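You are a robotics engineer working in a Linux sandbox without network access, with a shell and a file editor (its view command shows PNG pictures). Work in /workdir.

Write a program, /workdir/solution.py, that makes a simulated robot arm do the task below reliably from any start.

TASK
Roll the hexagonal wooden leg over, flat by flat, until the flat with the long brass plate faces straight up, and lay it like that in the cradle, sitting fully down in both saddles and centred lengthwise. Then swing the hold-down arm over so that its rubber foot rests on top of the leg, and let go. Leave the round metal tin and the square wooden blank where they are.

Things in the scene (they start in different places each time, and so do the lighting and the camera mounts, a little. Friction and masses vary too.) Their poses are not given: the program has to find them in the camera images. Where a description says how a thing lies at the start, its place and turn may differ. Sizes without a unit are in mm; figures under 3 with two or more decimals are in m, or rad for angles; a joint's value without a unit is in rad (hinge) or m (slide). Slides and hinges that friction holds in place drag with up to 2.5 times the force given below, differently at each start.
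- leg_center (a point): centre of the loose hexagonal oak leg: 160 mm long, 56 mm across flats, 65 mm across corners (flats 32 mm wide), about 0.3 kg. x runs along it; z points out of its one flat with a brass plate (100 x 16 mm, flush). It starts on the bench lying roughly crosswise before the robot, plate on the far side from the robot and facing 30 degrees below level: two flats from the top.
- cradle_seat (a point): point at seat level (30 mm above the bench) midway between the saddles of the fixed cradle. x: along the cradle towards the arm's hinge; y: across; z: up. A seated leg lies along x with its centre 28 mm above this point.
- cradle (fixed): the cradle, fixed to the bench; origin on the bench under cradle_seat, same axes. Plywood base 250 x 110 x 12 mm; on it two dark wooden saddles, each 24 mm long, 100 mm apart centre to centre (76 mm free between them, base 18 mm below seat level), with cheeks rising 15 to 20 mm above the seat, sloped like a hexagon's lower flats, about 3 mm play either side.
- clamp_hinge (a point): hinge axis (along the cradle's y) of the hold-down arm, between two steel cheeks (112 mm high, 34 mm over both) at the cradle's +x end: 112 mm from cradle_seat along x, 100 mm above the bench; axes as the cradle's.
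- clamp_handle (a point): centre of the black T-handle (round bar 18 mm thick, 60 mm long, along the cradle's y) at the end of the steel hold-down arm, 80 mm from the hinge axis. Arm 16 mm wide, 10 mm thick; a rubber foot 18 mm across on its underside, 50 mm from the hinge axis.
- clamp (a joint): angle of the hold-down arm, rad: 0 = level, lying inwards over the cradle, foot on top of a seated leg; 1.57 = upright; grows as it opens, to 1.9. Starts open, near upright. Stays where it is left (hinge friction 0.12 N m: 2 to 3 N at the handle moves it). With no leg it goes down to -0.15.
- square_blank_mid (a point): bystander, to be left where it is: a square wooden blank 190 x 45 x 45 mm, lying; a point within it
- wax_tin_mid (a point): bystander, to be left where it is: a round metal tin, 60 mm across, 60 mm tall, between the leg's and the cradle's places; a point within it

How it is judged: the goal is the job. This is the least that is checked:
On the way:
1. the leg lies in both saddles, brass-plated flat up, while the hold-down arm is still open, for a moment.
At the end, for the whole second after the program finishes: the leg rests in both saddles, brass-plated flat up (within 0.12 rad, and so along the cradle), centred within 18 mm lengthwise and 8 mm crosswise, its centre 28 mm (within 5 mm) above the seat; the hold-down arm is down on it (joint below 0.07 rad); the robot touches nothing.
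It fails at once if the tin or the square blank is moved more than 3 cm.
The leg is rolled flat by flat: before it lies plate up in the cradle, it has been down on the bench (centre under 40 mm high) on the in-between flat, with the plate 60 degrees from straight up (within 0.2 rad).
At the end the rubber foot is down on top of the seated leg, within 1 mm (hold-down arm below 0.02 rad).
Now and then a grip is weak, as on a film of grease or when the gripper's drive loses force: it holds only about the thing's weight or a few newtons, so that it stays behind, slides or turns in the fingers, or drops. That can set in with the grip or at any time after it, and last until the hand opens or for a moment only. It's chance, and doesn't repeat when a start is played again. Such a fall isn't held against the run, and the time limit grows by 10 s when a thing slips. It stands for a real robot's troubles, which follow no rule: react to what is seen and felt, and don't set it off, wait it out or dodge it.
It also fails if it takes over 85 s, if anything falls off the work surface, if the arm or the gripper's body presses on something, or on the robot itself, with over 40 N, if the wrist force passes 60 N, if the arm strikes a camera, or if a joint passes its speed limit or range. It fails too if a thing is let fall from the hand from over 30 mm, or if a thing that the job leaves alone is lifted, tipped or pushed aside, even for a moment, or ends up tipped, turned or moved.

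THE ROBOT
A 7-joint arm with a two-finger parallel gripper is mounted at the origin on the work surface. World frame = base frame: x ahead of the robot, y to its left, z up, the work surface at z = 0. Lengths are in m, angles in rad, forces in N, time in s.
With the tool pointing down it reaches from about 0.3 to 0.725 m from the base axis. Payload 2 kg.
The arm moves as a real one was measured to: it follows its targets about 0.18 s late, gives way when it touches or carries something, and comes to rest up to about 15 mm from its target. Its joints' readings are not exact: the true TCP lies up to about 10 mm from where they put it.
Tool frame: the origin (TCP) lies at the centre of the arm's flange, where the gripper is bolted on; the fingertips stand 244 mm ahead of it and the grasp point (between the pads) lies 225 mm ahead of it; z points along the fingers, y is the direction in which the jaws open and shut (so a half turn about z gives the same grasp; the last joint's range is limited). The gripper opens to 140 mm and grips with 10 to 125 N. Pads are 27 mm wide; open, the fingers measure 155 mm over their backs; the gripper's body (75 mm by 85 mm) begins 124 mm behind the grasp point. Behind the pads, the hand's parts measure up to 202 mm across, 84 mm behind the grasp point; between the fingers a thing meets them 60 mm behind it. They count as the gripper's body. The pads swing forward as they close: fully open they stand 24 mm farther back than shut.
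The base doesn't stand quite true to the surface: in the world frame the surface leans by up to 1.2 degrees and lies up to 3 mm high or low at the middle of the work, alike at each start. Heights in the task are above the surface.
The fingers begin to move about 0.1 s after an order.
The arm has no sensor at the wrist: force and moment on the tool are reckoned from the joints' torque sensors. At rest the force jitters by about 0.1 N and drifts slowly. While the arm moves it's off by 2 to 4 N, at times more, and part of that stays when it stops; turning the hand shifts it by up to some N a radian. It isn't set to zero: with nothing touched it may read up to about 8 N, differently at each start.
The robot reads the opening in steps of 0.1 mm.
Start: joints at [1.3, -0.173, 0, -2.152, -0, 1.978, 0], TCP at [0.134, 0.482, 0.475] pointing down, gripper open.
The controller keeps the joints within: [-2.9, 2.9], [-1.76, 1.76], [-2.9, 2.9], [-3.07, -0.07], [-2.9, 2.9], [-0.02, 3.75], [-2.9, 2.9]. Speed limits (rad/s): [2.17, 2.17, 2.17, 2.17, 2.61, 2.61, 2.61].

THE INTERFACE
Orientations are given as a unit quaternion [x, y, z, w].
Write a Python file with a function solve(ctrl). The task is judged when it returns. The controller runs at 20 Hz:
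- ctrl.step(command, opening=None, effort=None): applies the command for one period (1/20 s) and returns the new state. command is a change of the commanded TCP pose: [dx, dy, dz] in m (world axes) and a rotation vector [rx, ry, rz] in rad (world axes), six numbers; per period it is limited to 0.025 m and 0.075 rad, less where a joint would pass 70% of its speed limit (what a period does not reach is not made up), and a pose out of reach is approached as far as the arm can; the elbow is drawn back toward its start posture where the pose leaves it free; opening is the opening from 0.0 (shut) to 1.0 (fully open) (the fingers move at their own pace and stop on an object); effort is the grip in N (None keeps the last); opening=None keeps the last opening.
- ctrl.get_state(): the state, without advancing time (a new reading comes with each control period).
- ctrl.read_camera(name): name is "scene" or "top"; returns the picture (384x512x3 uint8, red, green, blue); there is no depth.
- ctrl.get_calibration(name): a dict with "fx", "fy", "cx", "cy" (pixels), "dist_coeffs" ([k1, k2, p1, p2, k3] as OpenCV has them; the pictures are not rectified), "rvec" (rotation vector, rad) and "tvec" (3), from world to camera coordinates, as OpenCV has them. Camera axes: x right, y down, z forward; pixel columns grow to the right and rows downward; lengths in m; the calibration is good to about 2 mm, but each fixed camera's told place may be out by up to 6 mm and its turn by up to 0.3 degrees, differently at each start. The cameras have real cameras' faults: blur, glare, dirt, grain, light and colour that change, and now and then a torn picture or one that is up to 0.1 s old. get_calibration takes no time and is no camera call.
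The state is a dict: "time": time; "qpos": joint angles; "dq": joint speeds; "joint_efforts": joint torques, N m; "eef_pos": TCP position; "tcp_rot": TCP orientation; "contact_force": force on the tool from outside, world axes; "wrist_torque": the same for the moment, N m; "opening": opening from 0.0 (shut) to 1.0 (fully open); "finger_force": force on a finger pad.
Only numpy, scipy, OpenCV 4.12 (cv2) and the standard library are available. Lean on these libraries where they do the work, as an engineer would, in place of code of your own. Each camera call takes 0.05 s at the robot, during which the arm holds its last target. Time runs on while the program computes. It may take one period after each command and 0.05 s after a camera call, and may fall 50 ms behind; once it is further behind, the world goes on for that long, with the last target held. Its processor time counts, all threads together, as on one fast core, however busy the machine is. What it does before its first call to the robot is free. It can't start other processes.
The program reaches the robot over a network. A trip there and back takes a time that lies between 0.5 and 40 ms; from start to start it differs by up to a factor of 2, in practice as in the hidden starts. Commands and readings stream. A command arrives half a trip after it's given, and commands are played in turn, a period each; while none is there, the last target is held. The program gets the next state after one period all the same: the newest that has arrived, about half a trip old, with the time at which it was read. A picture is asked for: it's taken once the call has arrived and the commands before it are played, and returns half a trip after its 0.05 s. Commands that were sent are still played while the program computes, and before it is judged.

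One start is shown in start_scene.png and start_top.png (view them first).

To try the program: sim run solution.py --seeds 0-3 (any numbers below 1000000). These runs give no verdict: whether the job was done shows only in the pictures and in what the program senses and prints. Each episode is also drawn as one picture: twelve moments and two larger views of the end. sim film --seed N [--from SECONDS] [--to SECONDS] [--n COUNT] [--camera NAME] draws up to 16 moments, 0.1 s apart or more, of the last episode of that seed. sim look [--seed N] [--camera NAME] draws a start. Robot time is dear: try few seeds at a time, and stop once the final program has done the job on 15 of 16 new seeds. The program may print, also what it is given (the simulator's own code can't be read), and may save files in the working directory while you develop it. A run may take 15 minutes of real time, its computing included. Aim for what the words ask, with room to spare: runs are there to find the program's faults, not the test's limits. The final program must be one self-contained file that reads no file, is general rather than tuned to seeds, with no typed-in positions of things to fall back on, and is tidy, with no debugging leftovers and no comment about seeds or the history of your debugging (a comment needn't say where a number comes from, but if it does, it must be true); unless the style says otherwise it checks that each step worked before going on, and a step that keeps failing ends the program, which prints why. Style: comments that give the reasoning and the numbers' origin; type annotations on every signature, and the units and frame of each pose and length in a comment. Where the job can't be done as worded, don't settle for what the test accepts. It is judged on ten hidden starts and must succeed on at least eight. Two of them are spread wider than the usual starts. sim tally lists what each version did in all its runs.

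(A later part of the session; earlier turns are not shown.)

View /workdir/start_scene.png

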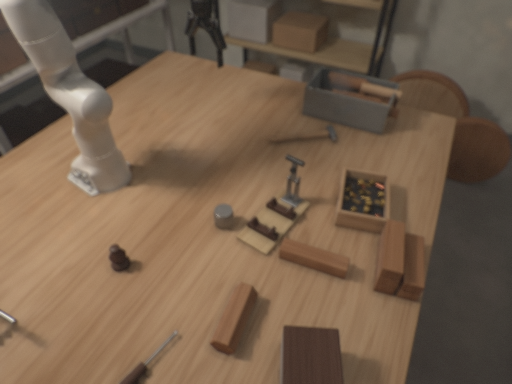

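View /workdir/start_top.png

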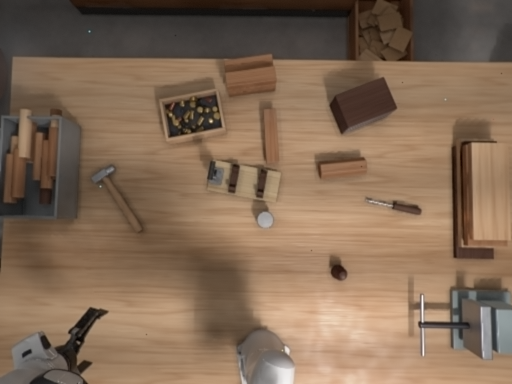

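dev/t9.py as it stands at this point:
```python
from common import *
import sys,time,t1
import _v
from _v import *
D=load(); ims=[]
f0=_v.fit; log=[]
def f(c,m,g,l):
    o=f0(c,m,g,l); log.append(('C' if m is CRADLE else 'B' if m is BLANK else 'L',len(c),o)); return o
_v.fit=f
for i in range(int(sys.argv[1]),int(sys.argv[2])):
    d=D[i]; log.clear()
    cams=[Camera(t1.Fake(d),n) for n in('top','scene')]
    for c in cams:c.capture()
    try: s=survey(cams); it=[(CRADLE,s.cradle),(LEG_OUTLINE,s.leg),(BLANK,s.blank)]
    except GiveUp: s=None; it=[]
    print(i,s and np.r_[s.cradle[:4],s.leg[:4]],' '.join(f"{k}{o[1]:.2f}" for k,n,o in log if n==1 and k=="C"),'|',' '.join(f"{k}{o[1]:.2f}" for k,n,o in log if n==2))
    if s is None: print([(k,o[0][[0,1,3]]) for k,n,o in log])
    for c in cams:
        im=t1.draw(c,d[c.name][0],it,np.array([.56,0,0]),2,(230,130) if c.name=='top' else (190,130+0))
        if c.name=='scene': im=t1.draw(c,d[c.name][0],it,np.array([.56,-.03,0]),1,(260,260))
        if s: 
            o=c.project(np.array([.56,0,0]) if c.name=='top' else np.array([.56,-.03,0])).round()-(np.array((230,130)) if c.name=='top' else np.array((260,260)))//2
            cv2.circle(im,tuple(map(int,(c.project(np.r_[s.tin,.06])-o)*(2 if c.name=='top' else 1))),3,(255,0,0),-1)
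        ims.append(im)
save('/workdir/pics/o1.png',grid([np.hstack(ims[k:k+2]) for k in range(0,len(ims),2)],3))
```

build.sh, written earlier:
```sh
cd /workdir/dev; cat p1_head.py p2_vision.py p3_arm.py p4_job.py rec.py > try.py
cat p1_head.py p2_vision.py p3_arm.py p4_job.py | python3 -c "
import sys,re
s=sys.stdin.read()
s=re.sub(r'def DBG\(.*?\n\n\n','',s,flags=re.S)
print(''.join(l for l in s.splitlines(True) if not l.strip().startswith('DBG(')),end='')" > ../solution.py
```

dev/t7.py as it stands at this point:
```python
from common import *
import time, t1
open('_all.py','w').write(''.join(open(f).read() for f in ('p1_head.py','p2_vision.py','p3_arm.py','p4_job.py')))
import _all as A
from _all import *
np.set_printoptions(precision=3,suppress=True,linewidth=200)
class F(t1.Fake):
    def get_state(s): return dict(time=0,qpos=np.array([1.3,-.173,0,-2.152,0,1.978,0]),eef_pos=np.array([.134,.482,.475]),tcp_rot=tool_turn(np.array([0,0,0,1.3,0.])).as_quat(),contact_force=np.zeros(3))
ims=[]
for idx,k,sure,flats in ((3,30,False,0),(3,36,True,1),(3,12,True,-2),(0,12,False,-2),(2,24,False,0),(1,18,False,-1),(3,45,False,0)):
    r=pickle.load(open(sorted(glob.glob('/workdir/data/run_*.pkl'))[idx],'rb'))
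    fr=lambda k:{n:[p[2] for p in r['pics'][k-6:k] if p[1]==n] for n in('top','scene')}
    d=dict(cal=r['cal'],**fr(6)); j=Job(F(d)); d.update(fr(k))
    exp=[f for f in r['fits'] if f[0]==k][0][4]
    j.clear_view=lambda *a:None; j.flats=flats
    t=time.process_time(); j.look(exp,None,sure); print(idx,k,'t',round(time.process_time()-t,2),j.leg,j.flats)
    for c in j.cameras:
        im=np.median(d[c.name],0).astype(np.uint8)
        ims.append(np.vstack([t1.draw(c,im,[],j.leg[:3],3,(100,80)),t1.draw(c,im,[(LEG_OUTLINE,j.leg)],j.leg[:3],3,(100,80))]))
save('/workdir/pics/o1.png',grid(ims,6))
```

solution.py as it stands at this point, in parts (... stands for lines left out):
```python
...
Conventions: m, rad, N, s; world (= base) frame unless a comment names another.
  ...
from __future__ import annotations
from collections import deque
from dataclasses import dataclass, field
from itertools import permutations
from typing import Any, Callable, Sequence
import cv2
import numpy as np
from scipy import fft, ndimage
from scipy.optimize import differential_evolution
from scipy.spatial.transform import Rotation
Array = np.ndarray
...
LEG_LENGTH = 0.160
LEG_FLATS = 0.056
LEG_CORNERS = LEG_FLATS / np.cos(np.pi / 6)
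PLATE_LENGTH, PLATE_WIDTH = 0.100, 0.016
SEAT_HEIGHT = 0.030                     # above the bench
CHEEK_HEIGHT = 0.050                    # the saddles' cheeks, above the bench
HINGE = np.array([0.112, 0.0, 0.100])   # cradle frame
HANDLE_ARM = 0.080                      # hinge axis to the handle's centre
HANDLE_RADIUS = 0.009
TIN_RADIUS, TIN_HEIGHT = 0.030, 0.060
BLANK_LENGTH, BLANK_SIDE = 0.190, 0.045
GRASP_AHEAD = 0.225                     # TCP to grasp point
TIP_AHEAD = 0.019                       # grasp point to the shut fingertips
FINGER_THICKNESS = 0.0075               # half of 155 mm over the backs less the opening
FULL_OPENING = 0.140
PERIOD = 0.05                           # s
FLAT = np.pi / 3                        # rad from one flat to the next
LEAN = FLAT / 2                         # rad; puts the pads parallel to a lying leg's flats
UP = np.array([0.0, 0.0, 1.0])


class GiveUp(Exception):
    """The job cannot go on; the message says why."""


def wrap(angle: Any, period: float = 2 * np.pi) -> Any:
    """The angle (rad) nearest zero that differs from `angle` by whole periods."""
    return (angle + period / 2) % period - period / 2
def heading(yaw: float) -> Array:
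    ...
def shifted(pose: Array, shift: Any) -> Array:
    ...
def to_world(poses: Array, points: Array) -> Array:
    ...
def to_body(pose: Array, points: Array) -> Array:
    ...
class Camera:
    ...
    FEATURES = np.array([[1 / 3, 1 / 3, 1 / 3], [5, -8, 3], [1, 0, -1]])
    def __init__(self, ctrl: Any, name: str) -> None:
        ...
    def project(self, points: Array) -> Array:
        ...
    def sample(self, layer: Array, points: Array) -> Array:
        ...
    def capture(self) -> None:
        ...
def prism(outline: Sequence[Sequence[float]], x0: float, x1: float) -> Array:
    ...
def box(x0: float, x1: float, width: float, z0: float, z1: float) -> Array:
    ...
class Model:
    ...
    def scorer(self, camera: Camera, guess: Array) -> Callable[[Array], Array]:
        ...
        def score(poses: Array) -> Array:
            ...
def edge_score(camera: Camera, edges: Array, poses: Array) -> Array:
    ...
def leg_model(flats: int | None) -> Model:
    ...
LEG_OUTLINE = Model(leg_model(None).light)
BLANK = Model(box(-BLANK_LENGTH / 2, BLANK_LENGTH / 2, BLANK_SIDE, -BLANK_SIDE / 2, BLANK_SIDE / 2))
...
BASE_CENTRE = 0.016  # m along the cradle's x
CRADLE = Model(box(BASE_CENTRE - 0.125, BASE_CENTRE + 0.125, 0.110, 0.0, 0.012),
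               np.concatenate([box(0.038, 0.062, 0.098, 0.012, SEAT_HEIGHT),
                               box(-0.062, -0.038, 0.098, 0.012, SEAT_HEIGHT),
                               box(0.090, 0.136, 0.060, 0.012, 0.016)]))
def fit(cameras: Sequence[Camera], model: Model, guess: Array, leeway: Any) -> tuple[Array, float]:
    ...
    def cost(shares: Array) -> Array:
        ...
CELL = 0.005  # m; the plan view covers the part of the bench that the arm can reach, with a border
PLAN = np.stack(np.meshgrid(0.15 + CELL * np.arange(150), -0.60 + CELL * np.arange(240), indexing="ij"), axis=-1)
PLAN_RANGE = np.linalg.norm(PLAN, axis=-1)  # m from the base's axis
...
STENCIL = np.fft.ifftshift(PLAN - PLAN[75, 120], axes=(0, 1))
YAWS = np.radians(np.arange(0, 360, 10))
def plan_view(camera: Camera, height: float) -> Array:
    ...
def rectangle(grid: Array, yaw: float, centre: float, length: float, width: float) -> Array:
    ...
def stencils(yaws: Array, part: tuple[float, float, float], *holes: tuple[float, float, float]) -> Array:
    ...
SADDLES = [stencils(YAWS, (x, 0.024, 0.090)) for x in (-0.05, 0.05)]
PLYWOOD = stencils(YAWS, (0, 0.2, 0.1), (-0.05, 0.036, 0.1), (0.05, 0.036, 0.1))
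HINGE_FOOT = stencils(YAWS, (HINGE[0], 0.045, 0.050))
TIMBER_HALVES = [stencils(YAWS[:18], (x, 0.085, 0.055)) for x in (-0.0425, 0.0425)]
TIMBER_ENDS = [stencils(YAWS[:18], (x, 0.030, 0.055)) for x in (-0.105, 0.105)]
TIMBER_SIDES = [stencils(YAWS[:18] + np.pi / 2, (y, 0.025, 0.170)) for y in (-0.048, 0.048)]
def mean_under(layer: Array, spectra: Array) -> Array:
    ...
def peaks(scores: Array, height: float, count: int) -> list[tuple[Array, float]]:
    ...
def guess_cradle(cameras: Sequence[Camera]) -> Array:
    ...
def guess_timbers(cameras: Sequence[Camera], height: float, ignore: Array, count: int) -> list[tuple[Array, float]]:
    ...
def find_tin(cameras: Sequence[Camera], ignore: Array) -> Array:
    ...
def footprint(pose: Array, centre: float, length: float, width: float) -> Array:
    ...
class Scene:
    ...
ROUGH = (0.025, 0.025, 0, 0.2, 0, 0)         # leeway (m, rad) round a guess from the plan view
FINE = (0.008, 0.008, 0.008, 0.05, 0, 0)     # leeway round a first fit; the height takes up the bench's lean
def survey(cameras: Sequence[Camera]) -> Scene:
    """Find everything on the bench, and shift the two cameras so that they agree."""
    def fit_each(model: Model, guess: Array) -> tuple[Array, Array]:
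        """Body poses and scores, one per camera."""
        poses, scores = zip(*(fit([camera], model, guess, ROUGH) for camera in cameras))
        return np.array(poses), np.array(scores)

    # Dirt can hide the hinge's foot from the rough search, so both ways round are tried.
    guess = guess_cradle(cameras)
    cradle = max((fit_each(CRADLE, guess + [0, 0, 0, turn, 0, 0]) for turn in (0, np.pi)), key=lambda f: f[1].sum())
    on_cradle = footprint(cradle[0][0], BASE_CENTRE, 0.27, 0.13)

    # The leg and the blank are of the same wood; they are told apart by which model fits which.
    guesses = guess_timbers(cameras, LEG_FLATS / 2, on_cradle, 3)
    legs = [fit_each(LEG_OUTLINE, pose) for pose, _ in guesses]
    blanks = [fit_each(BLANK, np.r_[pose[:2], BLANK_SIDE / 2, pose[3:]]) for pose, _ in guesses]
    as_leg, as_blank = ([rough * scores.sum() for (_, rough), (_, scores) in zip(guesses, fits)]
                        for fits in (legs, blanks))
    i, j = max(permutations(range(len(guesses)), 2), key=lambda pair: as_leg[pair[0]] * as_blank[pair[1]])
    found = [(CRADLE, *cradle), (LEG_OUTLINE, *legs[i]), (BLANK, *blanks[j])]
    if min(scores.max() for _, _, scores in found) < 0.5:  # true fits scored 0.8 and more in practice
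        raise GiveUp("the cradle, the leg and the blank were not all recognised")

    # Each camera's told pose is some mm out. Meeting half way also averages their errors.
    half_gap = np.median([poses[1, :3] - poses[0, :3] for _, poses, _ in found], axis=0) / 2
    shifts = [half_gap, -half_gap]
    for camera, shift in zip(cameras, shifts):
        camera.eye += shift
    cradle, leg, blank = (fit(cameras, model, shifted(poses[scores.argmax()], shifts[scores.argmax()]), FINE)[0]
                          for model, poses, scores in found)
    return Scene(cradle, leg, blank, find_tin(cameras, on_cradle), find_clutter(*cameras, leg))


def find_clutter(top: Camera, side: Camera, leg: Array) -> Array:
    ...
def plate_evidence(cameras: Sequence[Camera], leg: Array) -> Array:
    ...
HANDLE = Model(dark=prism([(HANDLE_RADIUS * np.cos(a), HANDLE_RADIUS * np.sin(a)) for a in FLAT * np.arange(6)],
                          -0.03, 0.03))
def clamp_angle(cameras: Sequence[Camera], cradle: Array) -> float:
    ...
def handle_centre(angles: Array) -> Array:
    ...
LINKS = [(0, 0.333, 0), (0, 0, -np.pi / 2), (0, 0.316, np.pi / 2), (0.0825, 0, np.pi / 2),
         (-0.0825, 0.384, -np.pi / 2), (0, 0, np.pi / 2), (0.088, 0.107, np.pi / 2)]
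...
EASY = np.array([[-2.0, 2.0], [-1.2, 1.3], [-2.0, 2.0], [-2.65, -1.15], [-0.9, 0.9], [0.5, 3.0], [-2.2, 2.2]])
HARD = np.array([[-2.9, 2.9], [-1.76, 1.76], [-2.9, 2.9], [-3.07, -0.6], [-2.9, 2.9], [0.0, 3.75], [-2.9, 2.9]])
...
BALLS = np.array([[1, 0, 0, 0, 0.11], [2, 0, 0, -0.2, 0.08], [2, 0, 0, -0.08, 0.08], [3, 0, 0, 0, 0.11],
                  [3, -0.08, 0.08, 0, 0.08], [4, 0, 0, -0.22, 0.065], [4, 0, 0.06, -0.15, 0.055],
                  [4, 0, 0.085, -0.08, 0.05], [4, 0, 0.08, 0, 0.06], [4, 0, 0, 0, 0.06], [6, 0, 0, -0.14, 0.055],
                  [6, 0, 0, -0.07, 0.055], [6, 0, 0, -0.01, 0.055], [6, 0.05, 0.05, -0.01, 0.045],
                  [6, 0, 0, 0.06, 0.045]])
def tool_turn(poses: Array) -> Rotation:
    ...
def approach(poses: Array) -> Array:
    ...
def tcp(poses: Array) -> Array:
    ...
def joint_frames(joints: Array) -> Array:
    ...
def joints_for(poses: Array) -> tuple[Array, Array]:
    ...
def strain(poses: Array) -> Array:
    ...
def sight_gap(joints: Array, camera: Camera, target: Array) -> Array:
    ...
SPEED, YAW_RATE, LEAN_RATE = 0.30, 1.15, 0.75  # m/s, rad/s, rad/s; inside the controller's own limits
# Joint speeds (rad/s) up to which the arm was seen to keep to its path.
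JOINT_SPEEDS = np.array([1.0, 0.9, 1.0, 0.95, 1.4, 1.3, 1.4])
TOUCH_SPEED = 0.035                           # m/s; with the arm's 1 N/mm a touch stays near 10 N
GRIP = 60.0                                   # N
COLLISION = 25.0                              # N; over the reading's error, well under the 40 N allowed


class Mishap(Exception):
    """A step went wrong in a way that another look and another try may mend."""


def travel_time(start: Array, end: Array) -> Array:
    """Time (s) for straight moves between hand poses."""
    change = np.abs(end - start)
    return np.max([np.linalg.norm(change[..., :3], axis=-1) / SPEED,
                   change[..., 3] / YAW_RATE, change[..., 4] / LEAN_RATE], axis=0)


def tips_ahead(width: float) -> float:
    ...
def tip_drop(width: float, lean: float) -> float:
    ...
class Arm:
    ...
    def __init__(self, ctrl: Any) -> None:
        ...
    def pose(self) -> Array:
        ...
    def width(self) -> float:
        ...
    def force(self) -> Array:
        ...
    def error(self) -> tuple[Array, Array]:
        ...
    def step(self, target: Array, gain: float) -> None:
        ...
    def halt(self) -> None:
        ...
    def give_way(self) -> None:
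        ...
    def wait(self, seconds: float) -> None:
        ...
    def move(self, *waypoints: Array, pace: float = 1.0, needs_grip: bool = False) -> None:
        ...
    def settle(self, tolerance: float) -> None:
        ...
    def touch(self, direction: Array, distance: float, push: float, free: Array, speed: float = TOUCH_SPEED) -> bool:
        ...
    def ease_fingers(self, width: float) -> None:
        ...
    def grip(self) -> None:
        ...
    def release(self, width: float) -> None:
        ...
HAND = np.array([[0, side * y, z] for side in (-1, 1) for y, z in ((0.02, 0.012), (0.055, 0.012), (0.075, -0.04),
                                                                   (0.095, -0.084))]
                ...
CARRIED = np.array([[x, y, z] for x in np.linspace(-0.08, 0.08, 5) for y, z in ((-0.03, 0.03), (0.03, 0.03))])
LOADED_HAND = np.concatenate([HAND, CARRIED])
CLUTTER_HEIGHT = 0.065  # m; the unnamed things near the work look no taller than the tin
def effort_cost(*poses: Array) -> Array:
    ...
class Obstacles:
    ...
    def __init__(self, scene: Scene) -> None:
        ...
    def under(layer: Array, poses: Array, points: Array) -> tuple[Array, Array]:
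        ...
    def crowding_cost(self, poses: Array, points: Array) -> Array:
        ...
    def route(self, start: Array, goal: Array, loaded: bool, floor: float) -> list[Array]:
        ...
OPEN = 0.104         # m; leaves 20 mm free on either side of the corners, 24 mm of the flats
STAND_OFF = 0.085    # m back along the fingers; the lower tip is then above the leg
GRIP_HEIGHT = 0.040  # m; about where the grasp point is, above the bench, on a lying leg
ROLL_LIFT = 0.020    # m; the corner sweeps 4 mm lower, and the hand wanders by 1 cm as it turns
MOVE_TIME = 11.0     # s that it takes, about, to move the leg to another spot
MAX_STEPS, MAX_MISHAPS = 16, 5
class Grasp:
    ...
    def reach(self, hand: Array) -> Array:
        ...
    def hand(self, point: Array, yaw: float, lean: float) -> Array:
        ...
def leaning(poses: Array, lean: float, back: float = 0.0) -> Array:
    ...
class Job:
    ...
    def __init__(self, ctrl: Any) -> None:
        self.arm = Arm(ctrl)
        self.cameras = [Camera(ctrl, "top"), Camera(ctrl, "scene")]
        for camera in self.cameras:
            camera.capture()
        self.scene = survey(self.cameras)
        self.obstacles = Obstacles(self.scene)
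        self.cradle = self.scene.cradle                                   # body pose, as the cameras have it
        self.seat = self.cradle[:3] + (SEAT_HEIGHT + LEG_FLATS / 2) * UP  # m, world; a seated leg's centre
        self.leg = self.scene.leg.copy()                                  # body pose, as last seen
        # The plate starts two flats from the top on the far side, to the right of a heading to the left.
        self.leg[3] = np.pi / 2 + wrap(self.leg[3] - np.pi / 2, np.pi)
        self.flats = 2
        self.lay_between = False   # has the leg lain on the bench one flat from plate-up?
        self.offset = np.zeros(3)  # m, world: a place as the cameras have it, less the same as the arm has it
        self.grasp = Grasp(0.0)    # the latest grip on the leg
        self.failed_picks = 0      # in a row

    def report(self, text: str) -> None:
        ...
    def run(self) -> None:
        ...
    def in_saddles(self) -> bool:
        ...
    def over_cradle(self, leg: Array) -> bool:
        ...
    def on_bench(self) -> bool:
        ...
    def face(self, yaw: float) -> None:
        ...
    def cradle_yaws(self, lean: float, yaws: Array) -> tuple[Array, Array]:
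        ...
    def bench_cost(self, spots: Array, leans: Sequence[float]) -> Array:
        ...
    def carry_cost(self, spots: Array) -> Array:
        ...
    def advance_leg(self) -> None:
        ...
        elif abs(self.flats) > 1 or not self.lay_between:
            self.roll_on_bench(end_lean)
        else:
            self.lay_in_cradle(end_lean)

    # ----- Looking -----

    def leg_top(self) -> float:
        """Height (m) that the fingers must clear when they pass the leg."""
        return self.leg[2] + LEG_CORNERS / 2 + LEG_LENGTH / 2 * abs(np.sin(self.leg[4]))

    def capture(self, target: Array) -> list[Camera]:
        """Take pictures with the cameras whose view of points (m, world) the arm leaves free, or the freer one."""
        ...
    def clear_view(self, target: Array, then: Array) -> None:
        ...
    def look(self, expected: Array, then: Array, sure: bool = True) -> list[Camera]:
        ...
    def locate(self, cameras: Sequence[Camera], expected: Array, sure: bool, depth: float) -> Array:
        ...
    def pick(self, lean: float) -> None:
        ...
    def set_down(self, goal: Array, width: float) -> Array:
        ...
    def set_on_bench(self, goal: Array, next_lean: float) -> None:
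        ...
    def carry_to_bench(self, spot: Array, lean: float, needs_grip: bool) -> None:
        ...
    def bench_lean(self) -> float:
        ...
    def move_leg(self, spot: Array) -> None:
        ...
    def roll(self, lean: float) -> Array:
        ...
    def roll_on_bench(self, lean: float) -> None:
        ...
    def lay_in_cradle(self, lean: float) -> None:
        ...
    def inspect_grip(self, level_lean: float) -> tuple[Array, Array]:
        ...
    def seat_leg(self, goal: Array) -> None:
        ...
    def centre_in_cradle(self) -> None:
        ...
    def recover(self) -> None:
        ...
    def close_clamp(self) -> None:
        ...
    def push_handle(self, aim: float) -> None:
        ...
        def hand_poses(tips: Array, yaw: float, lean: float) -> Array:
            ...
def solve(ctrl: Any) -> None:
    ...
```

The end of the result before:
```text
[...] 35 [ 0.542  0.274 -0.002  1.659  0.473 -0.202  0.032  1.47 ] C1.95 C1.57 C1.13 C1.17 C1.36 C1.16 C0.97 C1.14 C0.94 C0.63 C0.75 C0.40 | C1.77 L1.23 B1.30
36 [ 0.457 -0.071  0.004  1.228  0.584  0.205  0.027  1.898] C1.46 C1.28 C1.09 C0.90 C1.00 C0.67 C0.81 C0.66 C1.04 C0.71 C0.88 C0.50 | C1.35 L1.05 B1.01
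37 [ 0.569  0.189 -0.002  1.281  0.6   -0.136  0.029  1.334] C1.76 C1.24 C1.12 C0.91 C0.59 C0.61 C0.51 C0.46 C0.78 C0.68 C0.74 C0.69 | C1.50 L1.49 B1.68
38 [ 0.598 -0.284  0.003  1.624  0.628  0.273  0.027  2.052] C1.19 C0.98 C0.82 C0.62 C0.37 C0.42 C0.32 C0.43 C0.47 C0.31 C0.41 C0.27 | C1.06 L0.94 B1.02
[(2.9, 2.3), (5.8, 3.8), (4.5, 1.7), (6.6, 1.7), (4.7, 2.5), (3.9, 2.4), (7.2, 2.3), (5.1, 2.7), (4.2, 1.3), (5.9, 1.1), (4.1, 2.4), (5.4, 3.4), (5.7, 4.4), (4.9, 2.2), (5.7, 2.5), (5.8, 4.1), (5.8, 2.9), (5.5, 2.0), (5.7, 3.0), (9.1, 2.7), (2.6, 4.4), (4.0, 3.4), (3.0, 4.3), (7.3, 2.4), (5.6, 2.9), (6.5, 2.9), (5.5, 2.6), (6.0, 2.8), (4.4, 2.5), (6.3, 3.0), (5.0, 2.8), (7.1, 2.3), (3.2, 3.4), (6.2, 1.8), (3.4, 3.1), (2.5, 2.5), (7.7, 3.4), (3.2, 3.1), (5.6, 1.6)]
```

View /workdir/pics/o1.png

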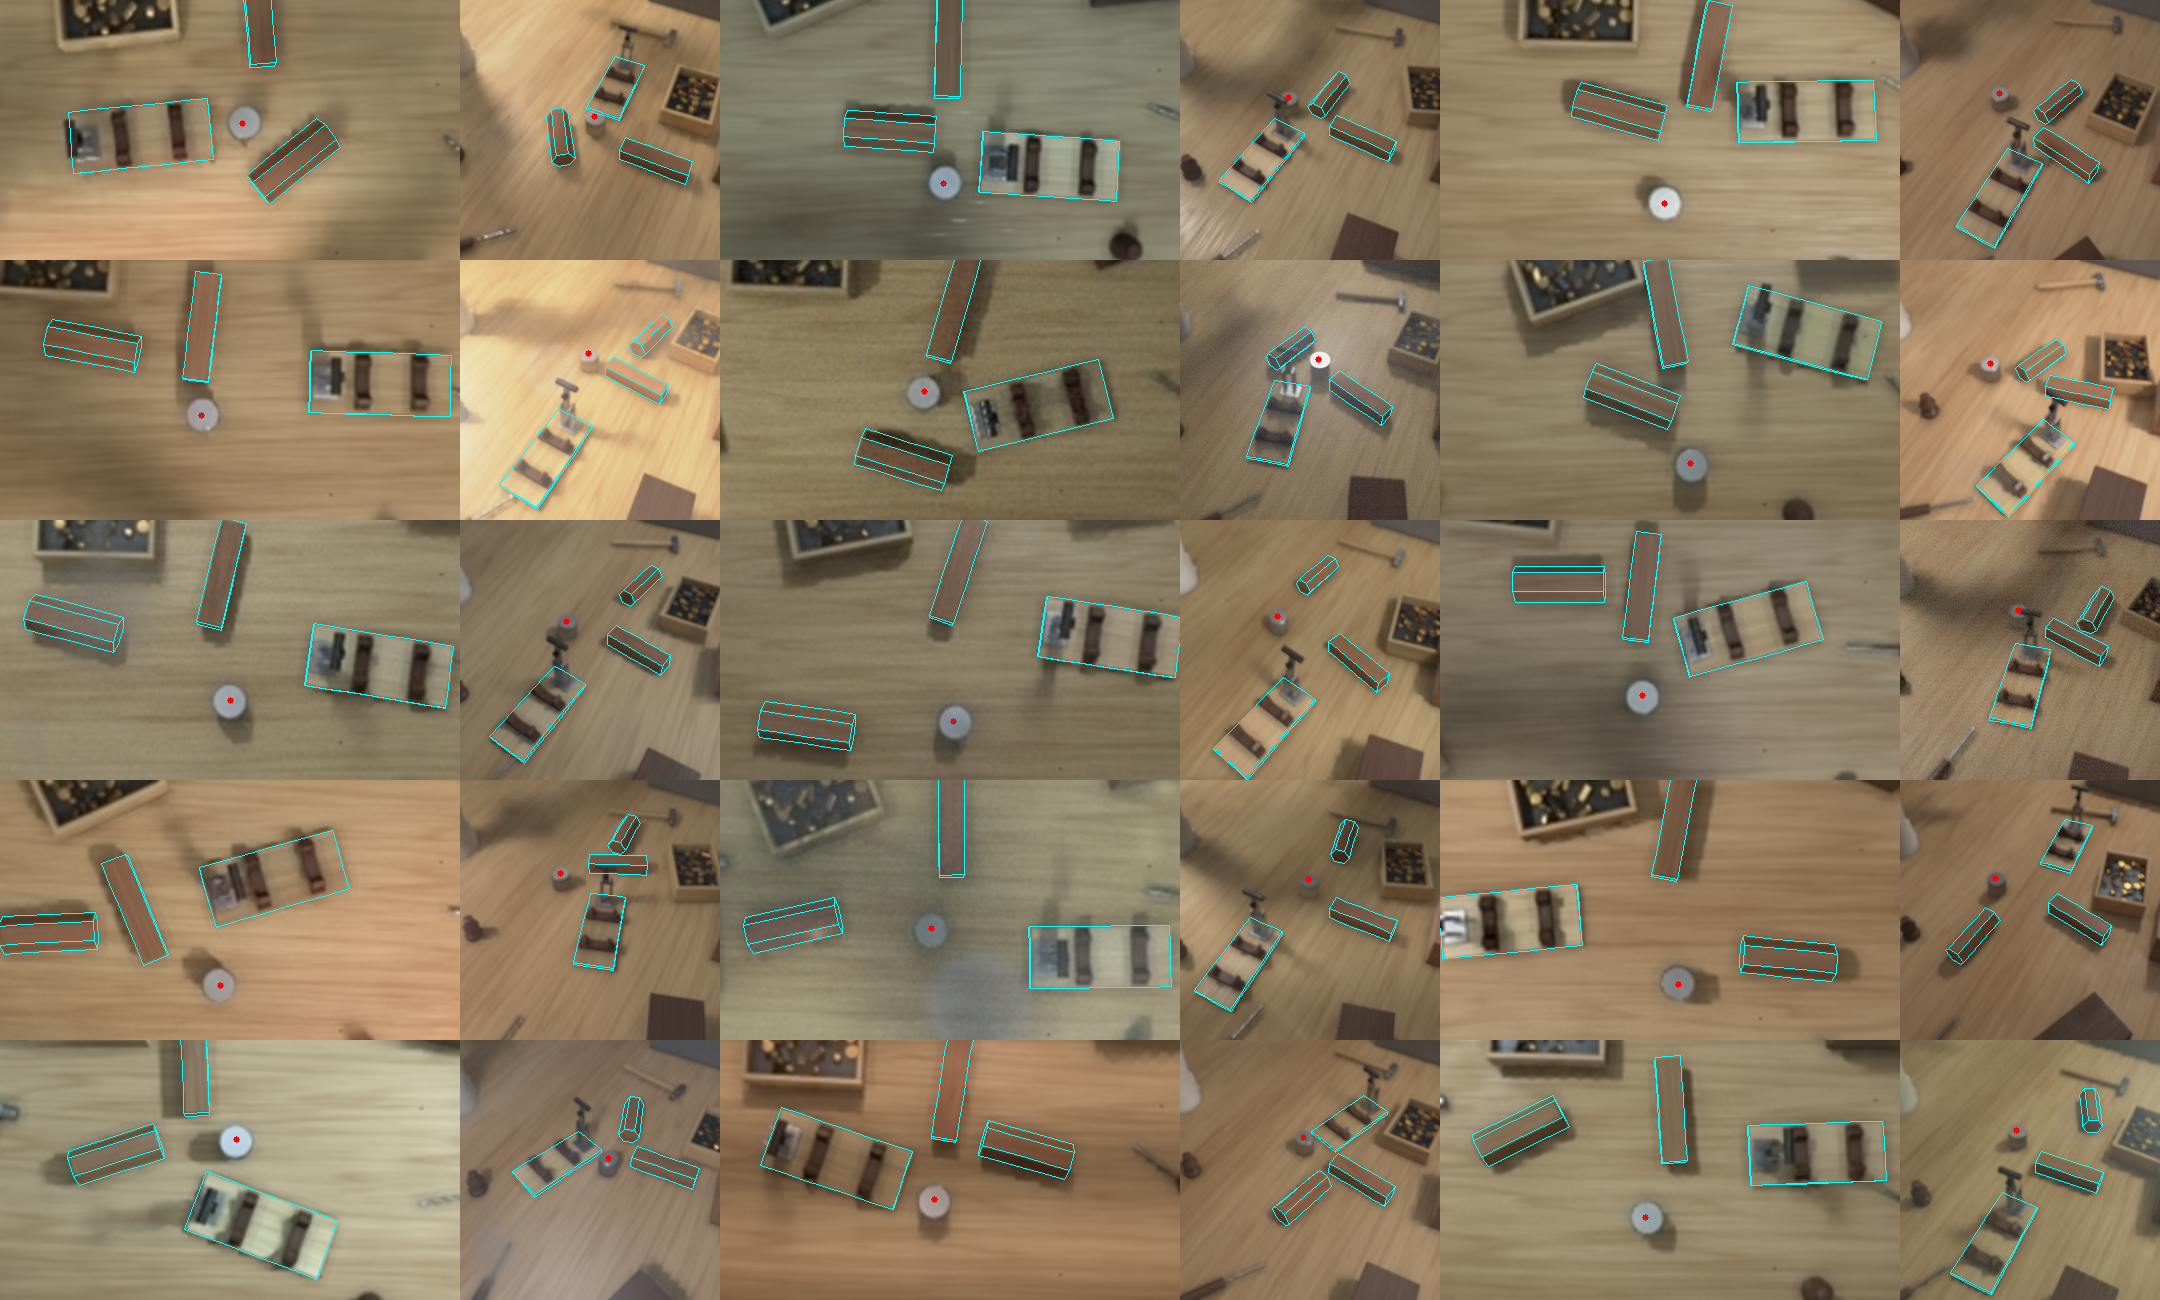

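```bash
cd /workdir/dev; python3 - <<'EOF'
def sub(fn,pairs):
    s=open(fn).read()
    for a,b in pairs:
        assert s.count(a)==1,(fn,a,s.count(a))
        s=s.replace(a,b)
    open(fn,'w').write(s)
m='''class Mishap(Exception):
    """A step went wrong in a way that another look and another try may mend."""


'''
sub('p3_arm.py',[(m,'')])
sub('p1_head.py',[('class GiveUp(',m+'class GiveUp(')])
sub('p2_vision.py',[('raise GiveUp("the cradle, the leg','raise Mishap("the cradle, the leg'),("on_cradle, 3)","on_cradle, 4)")])
sub('p4_job.py',[("""        for camera in self.cameras:
            camera.capture()
        self.scene = survey(self.cameras)
""","""        self.scene = self.first_look()
"""),
("""    def leg_top(self)""","""    def first_look(self) -> Scene:
        \"\"\"Survey the bench while the arm is still out of view, with new pictures if that fails.\"\"\"
        for _ in range(3):
            for camera in self.cameras:
                camera.capture()
            try:
                return survey(self.cameras)
            except Mishap as mishap:
                self.report(str(mishap))
        raise GiveUp("the things on the bench could not be found")

    def leg_top(self)""")])
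EOF
python3 t9.py 0 39 | cut -c1-62 > /tmp/new.txt; grep -c None /tmp/new.txt; sed -n '1,39p' /tmp/new.txt | awk '{printf "%s ", $0; if (NR%2==0) print ""}'; sh build.sh; cd ..; md5sum solution.py; sim run solution.py --seeds 104-107 2>&1 | tee dev/final_b.log; sim tally | tail -1
```

```text
0
0 [ 0.648 -0.259  0.004  1.651  0.626  0.173  0.027  1.507] C1 1 [ 0.61   0.147 -0.001  1.508  0.611 -0.195  0.027  2.084] C1 
2 [ 0.469 -0.295  0.007  1.254  0.492  0.196  0.027  0.973] C1 3 [ 0.48   0.177 -0.001  1.325  0.601 -0.3    0.029  1.853] C1 
4 [ 0.666 -0.113 -0.     1.34   0.555  0.122  0.028  0.812] C1 5 [ 0.517  0.102  0.     1.253  0.576 -0.205  0.028  1.407] C1 
6 [ 0.65   0.191 -0.002  1.8    0.431 -0.168  0.032  1.255] C2 7 [ 0.537  0.14  -0.     1.395  0.477 -0.123  0.03   2.224] C1 
8 [ 0.546 -0.22   0.002  1.478  0.508  0.225  0.025  2.082] C1 9 [ 0.653  0.232  0.001  1.865  0.596 -0.227  0.029  1.52 ] C1 
10 [ 0.436  0.264 -0.003  1.232  0.57  -0.234  0.031  1.665] C 11 [ 0.521 -0.186  0.004  1.809  0.588  0.17   0.027  1.269] C 
12 [ 0.579  0.235 -0.003  1.296  0.636 -0.16   0.03   1.46 ] C 13 [ 0.568  0.2   -0.001  1.218  0.534 -0.112  0.029  1.647] C 
14 [ 0.646 -0.204  0.004  1.457  0.534  0.107  0.028  1.166] C 15 [ 0.625  0.244 -0.001  1.724  0.602 -0.245  0.029  1.999] C 
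16 [ 0.455  0.312 -0.002  1.815  0.444 -0.123  0.029  1.44 ] C 17 [ 0.533 -0.152  0.005  1.662  0.504  0.145  0.027  1.513] C 
18 [ 0.436  0.1    0.     1.618  0.647 -0.261  0.028  0.85 ] C 19 [ 0.436  0.307 -0.001  1.602  0.42  -0.18   0.029  0.734] C 
20 [ 0.431  0.31  -0.003  1.908  0.525 -0.198  0.033  1.79 ] C 21 [ 0.641 -0.224  0.002  1.297  0.632  0.232  0.026  1.082] C 
22 [ 0.469  0.125  0.     1.56   0.599 -0.178  0.028  2.124] C 23 [ 0.535 -0.273  0.005  1.368  0.648  0.262  0.024  1.435] C 
24 [ 0.555  0.147 -0.001  1.656  0.504 -0.108  0.03   2.231] C 25 [ 0.488 -0.195  0.007  1.479  0.559  0.108  0.027  1.479] C 
26 [ 0.597 -0.263  0.004  1.595  0.592  0.092  0.027  1.31 ] C 27 [ 0.565 -0.284  0.007  1.52   0.644  0.24   0.025  1.359] C 
28 [ 0.538 -0.175  0.003  1.808  0.436  0.083  0.022  1.272] C 29 [ 0.656 -0.266  0.     1.285  0.551  0.071  0.028  1.183] C 
30 [ 0.527 -0.281  0.008  1.405  0.607  0.273  0.026  1.306] C 31 [ 0.581 -0.305  0.007  1.416  0.427  0.253  0.026  1.42 ] C 
32 [ 0.601 -0.158  0.004  1.822  0.683  0.195  0.028  1.553] C 33 [ 0.625 -0.093 -0.002  1.88   0.511  0.314  0.028  1.652] C 
34 [ 0.486 -0.286  0.006  1.611  0.526  0.274  0.027  1.816] C 35 [ 0.542  0.274 -0.002  1.659  0.473 -0.202  0.032  1.47 ] C 
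36 [ 0.457 -0.071  0.004  1.228  0.584  0.205  0.027  1.898] C 37 [ 0.569  0.189 -0.002  1.281  0.6   -0.136  0.029  1.334] C 
38 [ 0.598 -0.284  0.003  1.624  0.628  0.273  0.027  2.052] C 0682b65a88dcdd9d7241337973570459  solution.py
seed 104: ran (52.16 s, 1.72 s of it while the program computed)
  peaks (forces smoothed over 0.04 s; joint_speed as a share of its limit): {'wrist_N': 17.06, 'joint_speed': 0.59}
  printed:
      0.0 s  moving the leg to where it can be rolled
     14.0 s  the leg lies (429, 17, -38) mm from its seat, its plate 120 degrees from up
     14.0 s  rolling the leg by one flat
     24.4 s  the leg lies (430, 16, -40) mm from its seat, its plate 60 degrees from up
     24.4 s  rolling the last flat and taking the leg to the cradle
     42.4 s  the leg lies (0, -1, 1) mm from its seat, its plate 0 degrees from up
     42.4 s  closing the clamp
     48.7 s  the push stalled -2 mm from the height of the closed handle
     50.3 s  the leg lies (-0, -1, 2) mm from its seat, its plate 0 degrees from up
     50.3 s  the hold-down arm is seen at -0.03 rad
     50.3 s  done
seed 105: ran (52.69 s, 2.58 s of it while the program computed)
  peaks (forces smoothed over 0.04 s; joint_speed as a share of its limit): {'wrist_N': 15.21, 'joint_speed': 0.57}
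  printed:
      0.0 s  moving the leg to where it can be rolled
     13.2 s  the leg lies (455, 46, -32) mm from its seat, its plate 120 degrees from up
     13.2 s  rolling the leg by one flat
     24.1 s  the leg lies (452, 48, -33) mm from its seat, its plate 60 degrees from up
     24.1 s  rolling the last flat and taking the leg to the cradle
     42.1 s  the leg lies (3, 2, -0) mm from its seat, its plate 0 degrees from up
     42.1 s  closing the clamp
     49.0 s  the push stalled -2 mm from the height of the closed handle
     50.7 s  the leg lies (4, 1, -4) mm from its seat, its plate 0 degrees from up
     50.7 s  the hold-down arm is seen at -0.00 rad
     50.7 s  done
seed 106: ran (67.53 s, 2.02 s of it while the program computed)
  peaks (forces smoothed over 0.04 s; joint_speed as a share of its limit): {'wrist_N': 17.67, 'joint_speed': 0.51}
  printed:
      0.0 s  moving the leg to where it can be rolled
     13.3 s  the leg lies (36, 245, -36) mm from its seat, its plate 120 degrees from up
     13.3 s  rolling the leg by one flat
     24.1 s  the leg lies (27, 242, -28) mm from its seat, its plate 60 degrees from up
     24.1 s  rolling the last flat and taking the leg to the cradle
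     39.0 s  the leg lies (2, -3, -2) mm from its seat, its plate 0 degrees from up
     39.0 s  closing the clamp
     46.4 s  the push stalled -2 mm from the height of the closed handle
     48.0 s  the leg lies (1, -3, -2) mm from its seat, its plate 0 degrees from up
     48.0 s  the hold-down arm is seen at 1.42 rad
     48.0 s  closing the clamp
     55.3 s  the push stalled -6 mm from the height of the closed handle
     57.2 s  the leg lies (1, -3, -2) mm from its seat, its plate 0 degrees from up
     57.2 s  the hold-down arm is seen at 1.42 rad
     57.2 s  closing the clamp
     64.1 s  the push stalled -2 mm from the height of the closed handle
     65.7 s  the leg lies (1, -3, -2) mm from its seat, its plate 0 degrees from up
     65.7 s  the hold-down arm is seen at 1.42 rad
    Giving up: the hold-down arm does not come down on the leg
seed 107: ran (49.35 s, 2.09 s of it while the program computed)
  peaks (forces smoothed over 0.04 s; joint_speed as a share of its limit): {'wrist_N': 18.41, 'joint_speed': 0.52}
  printed:
      0.0 s  moving the leg to where it can be rolled
     12.6 s  the leg lies (400, -94, -39) mm from its seat, its plate 120 degrees from up
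     12.6 s  rolling the leg by one flat
     23.2 s  the leg lies (400, -100, -41) mm from its seat, its plate 60 degrees from up
     23.2 s  rolling the last flat and taking the leg to the cradle
     39.1 s  the leg lies (-2, 2, -4) mm from its seat, its plate 0 degrees from up
     39.1 s  closing the clamp
     45.8 s  the push stalled -1 mm from the height of the closed handle
     47.4 s  the leg lies (-2, 3, -4) mm from its seat, its plate 0 degrees from up
     47.4 s  the hold-down arm is seen at -0.03 rad
     47.4 s  done
seed 104 drawn, picture: /workdir/pics/film_72_104.png
seed 105 drawn, picture: /workdir/pics/film_72_105.png
seed 106 drawn, picture: /workdir/pics/film_72_106.png
seed 107 drawn, picture: /workdir/pics/film_72_107.png
4 run
version 18, solution.py as it stands: 4 runs, on seeds 104-107; peak wrist force 18 N, highest fall 0 mm, largest shift of a thing to be left alone 64 mm
```

View /workdir/pics/film_72_106.png

View /workdir/pics/film_72_104.png

View /workdir/pics/film_72_105.png

View /workdir/pics/film_72_107.png

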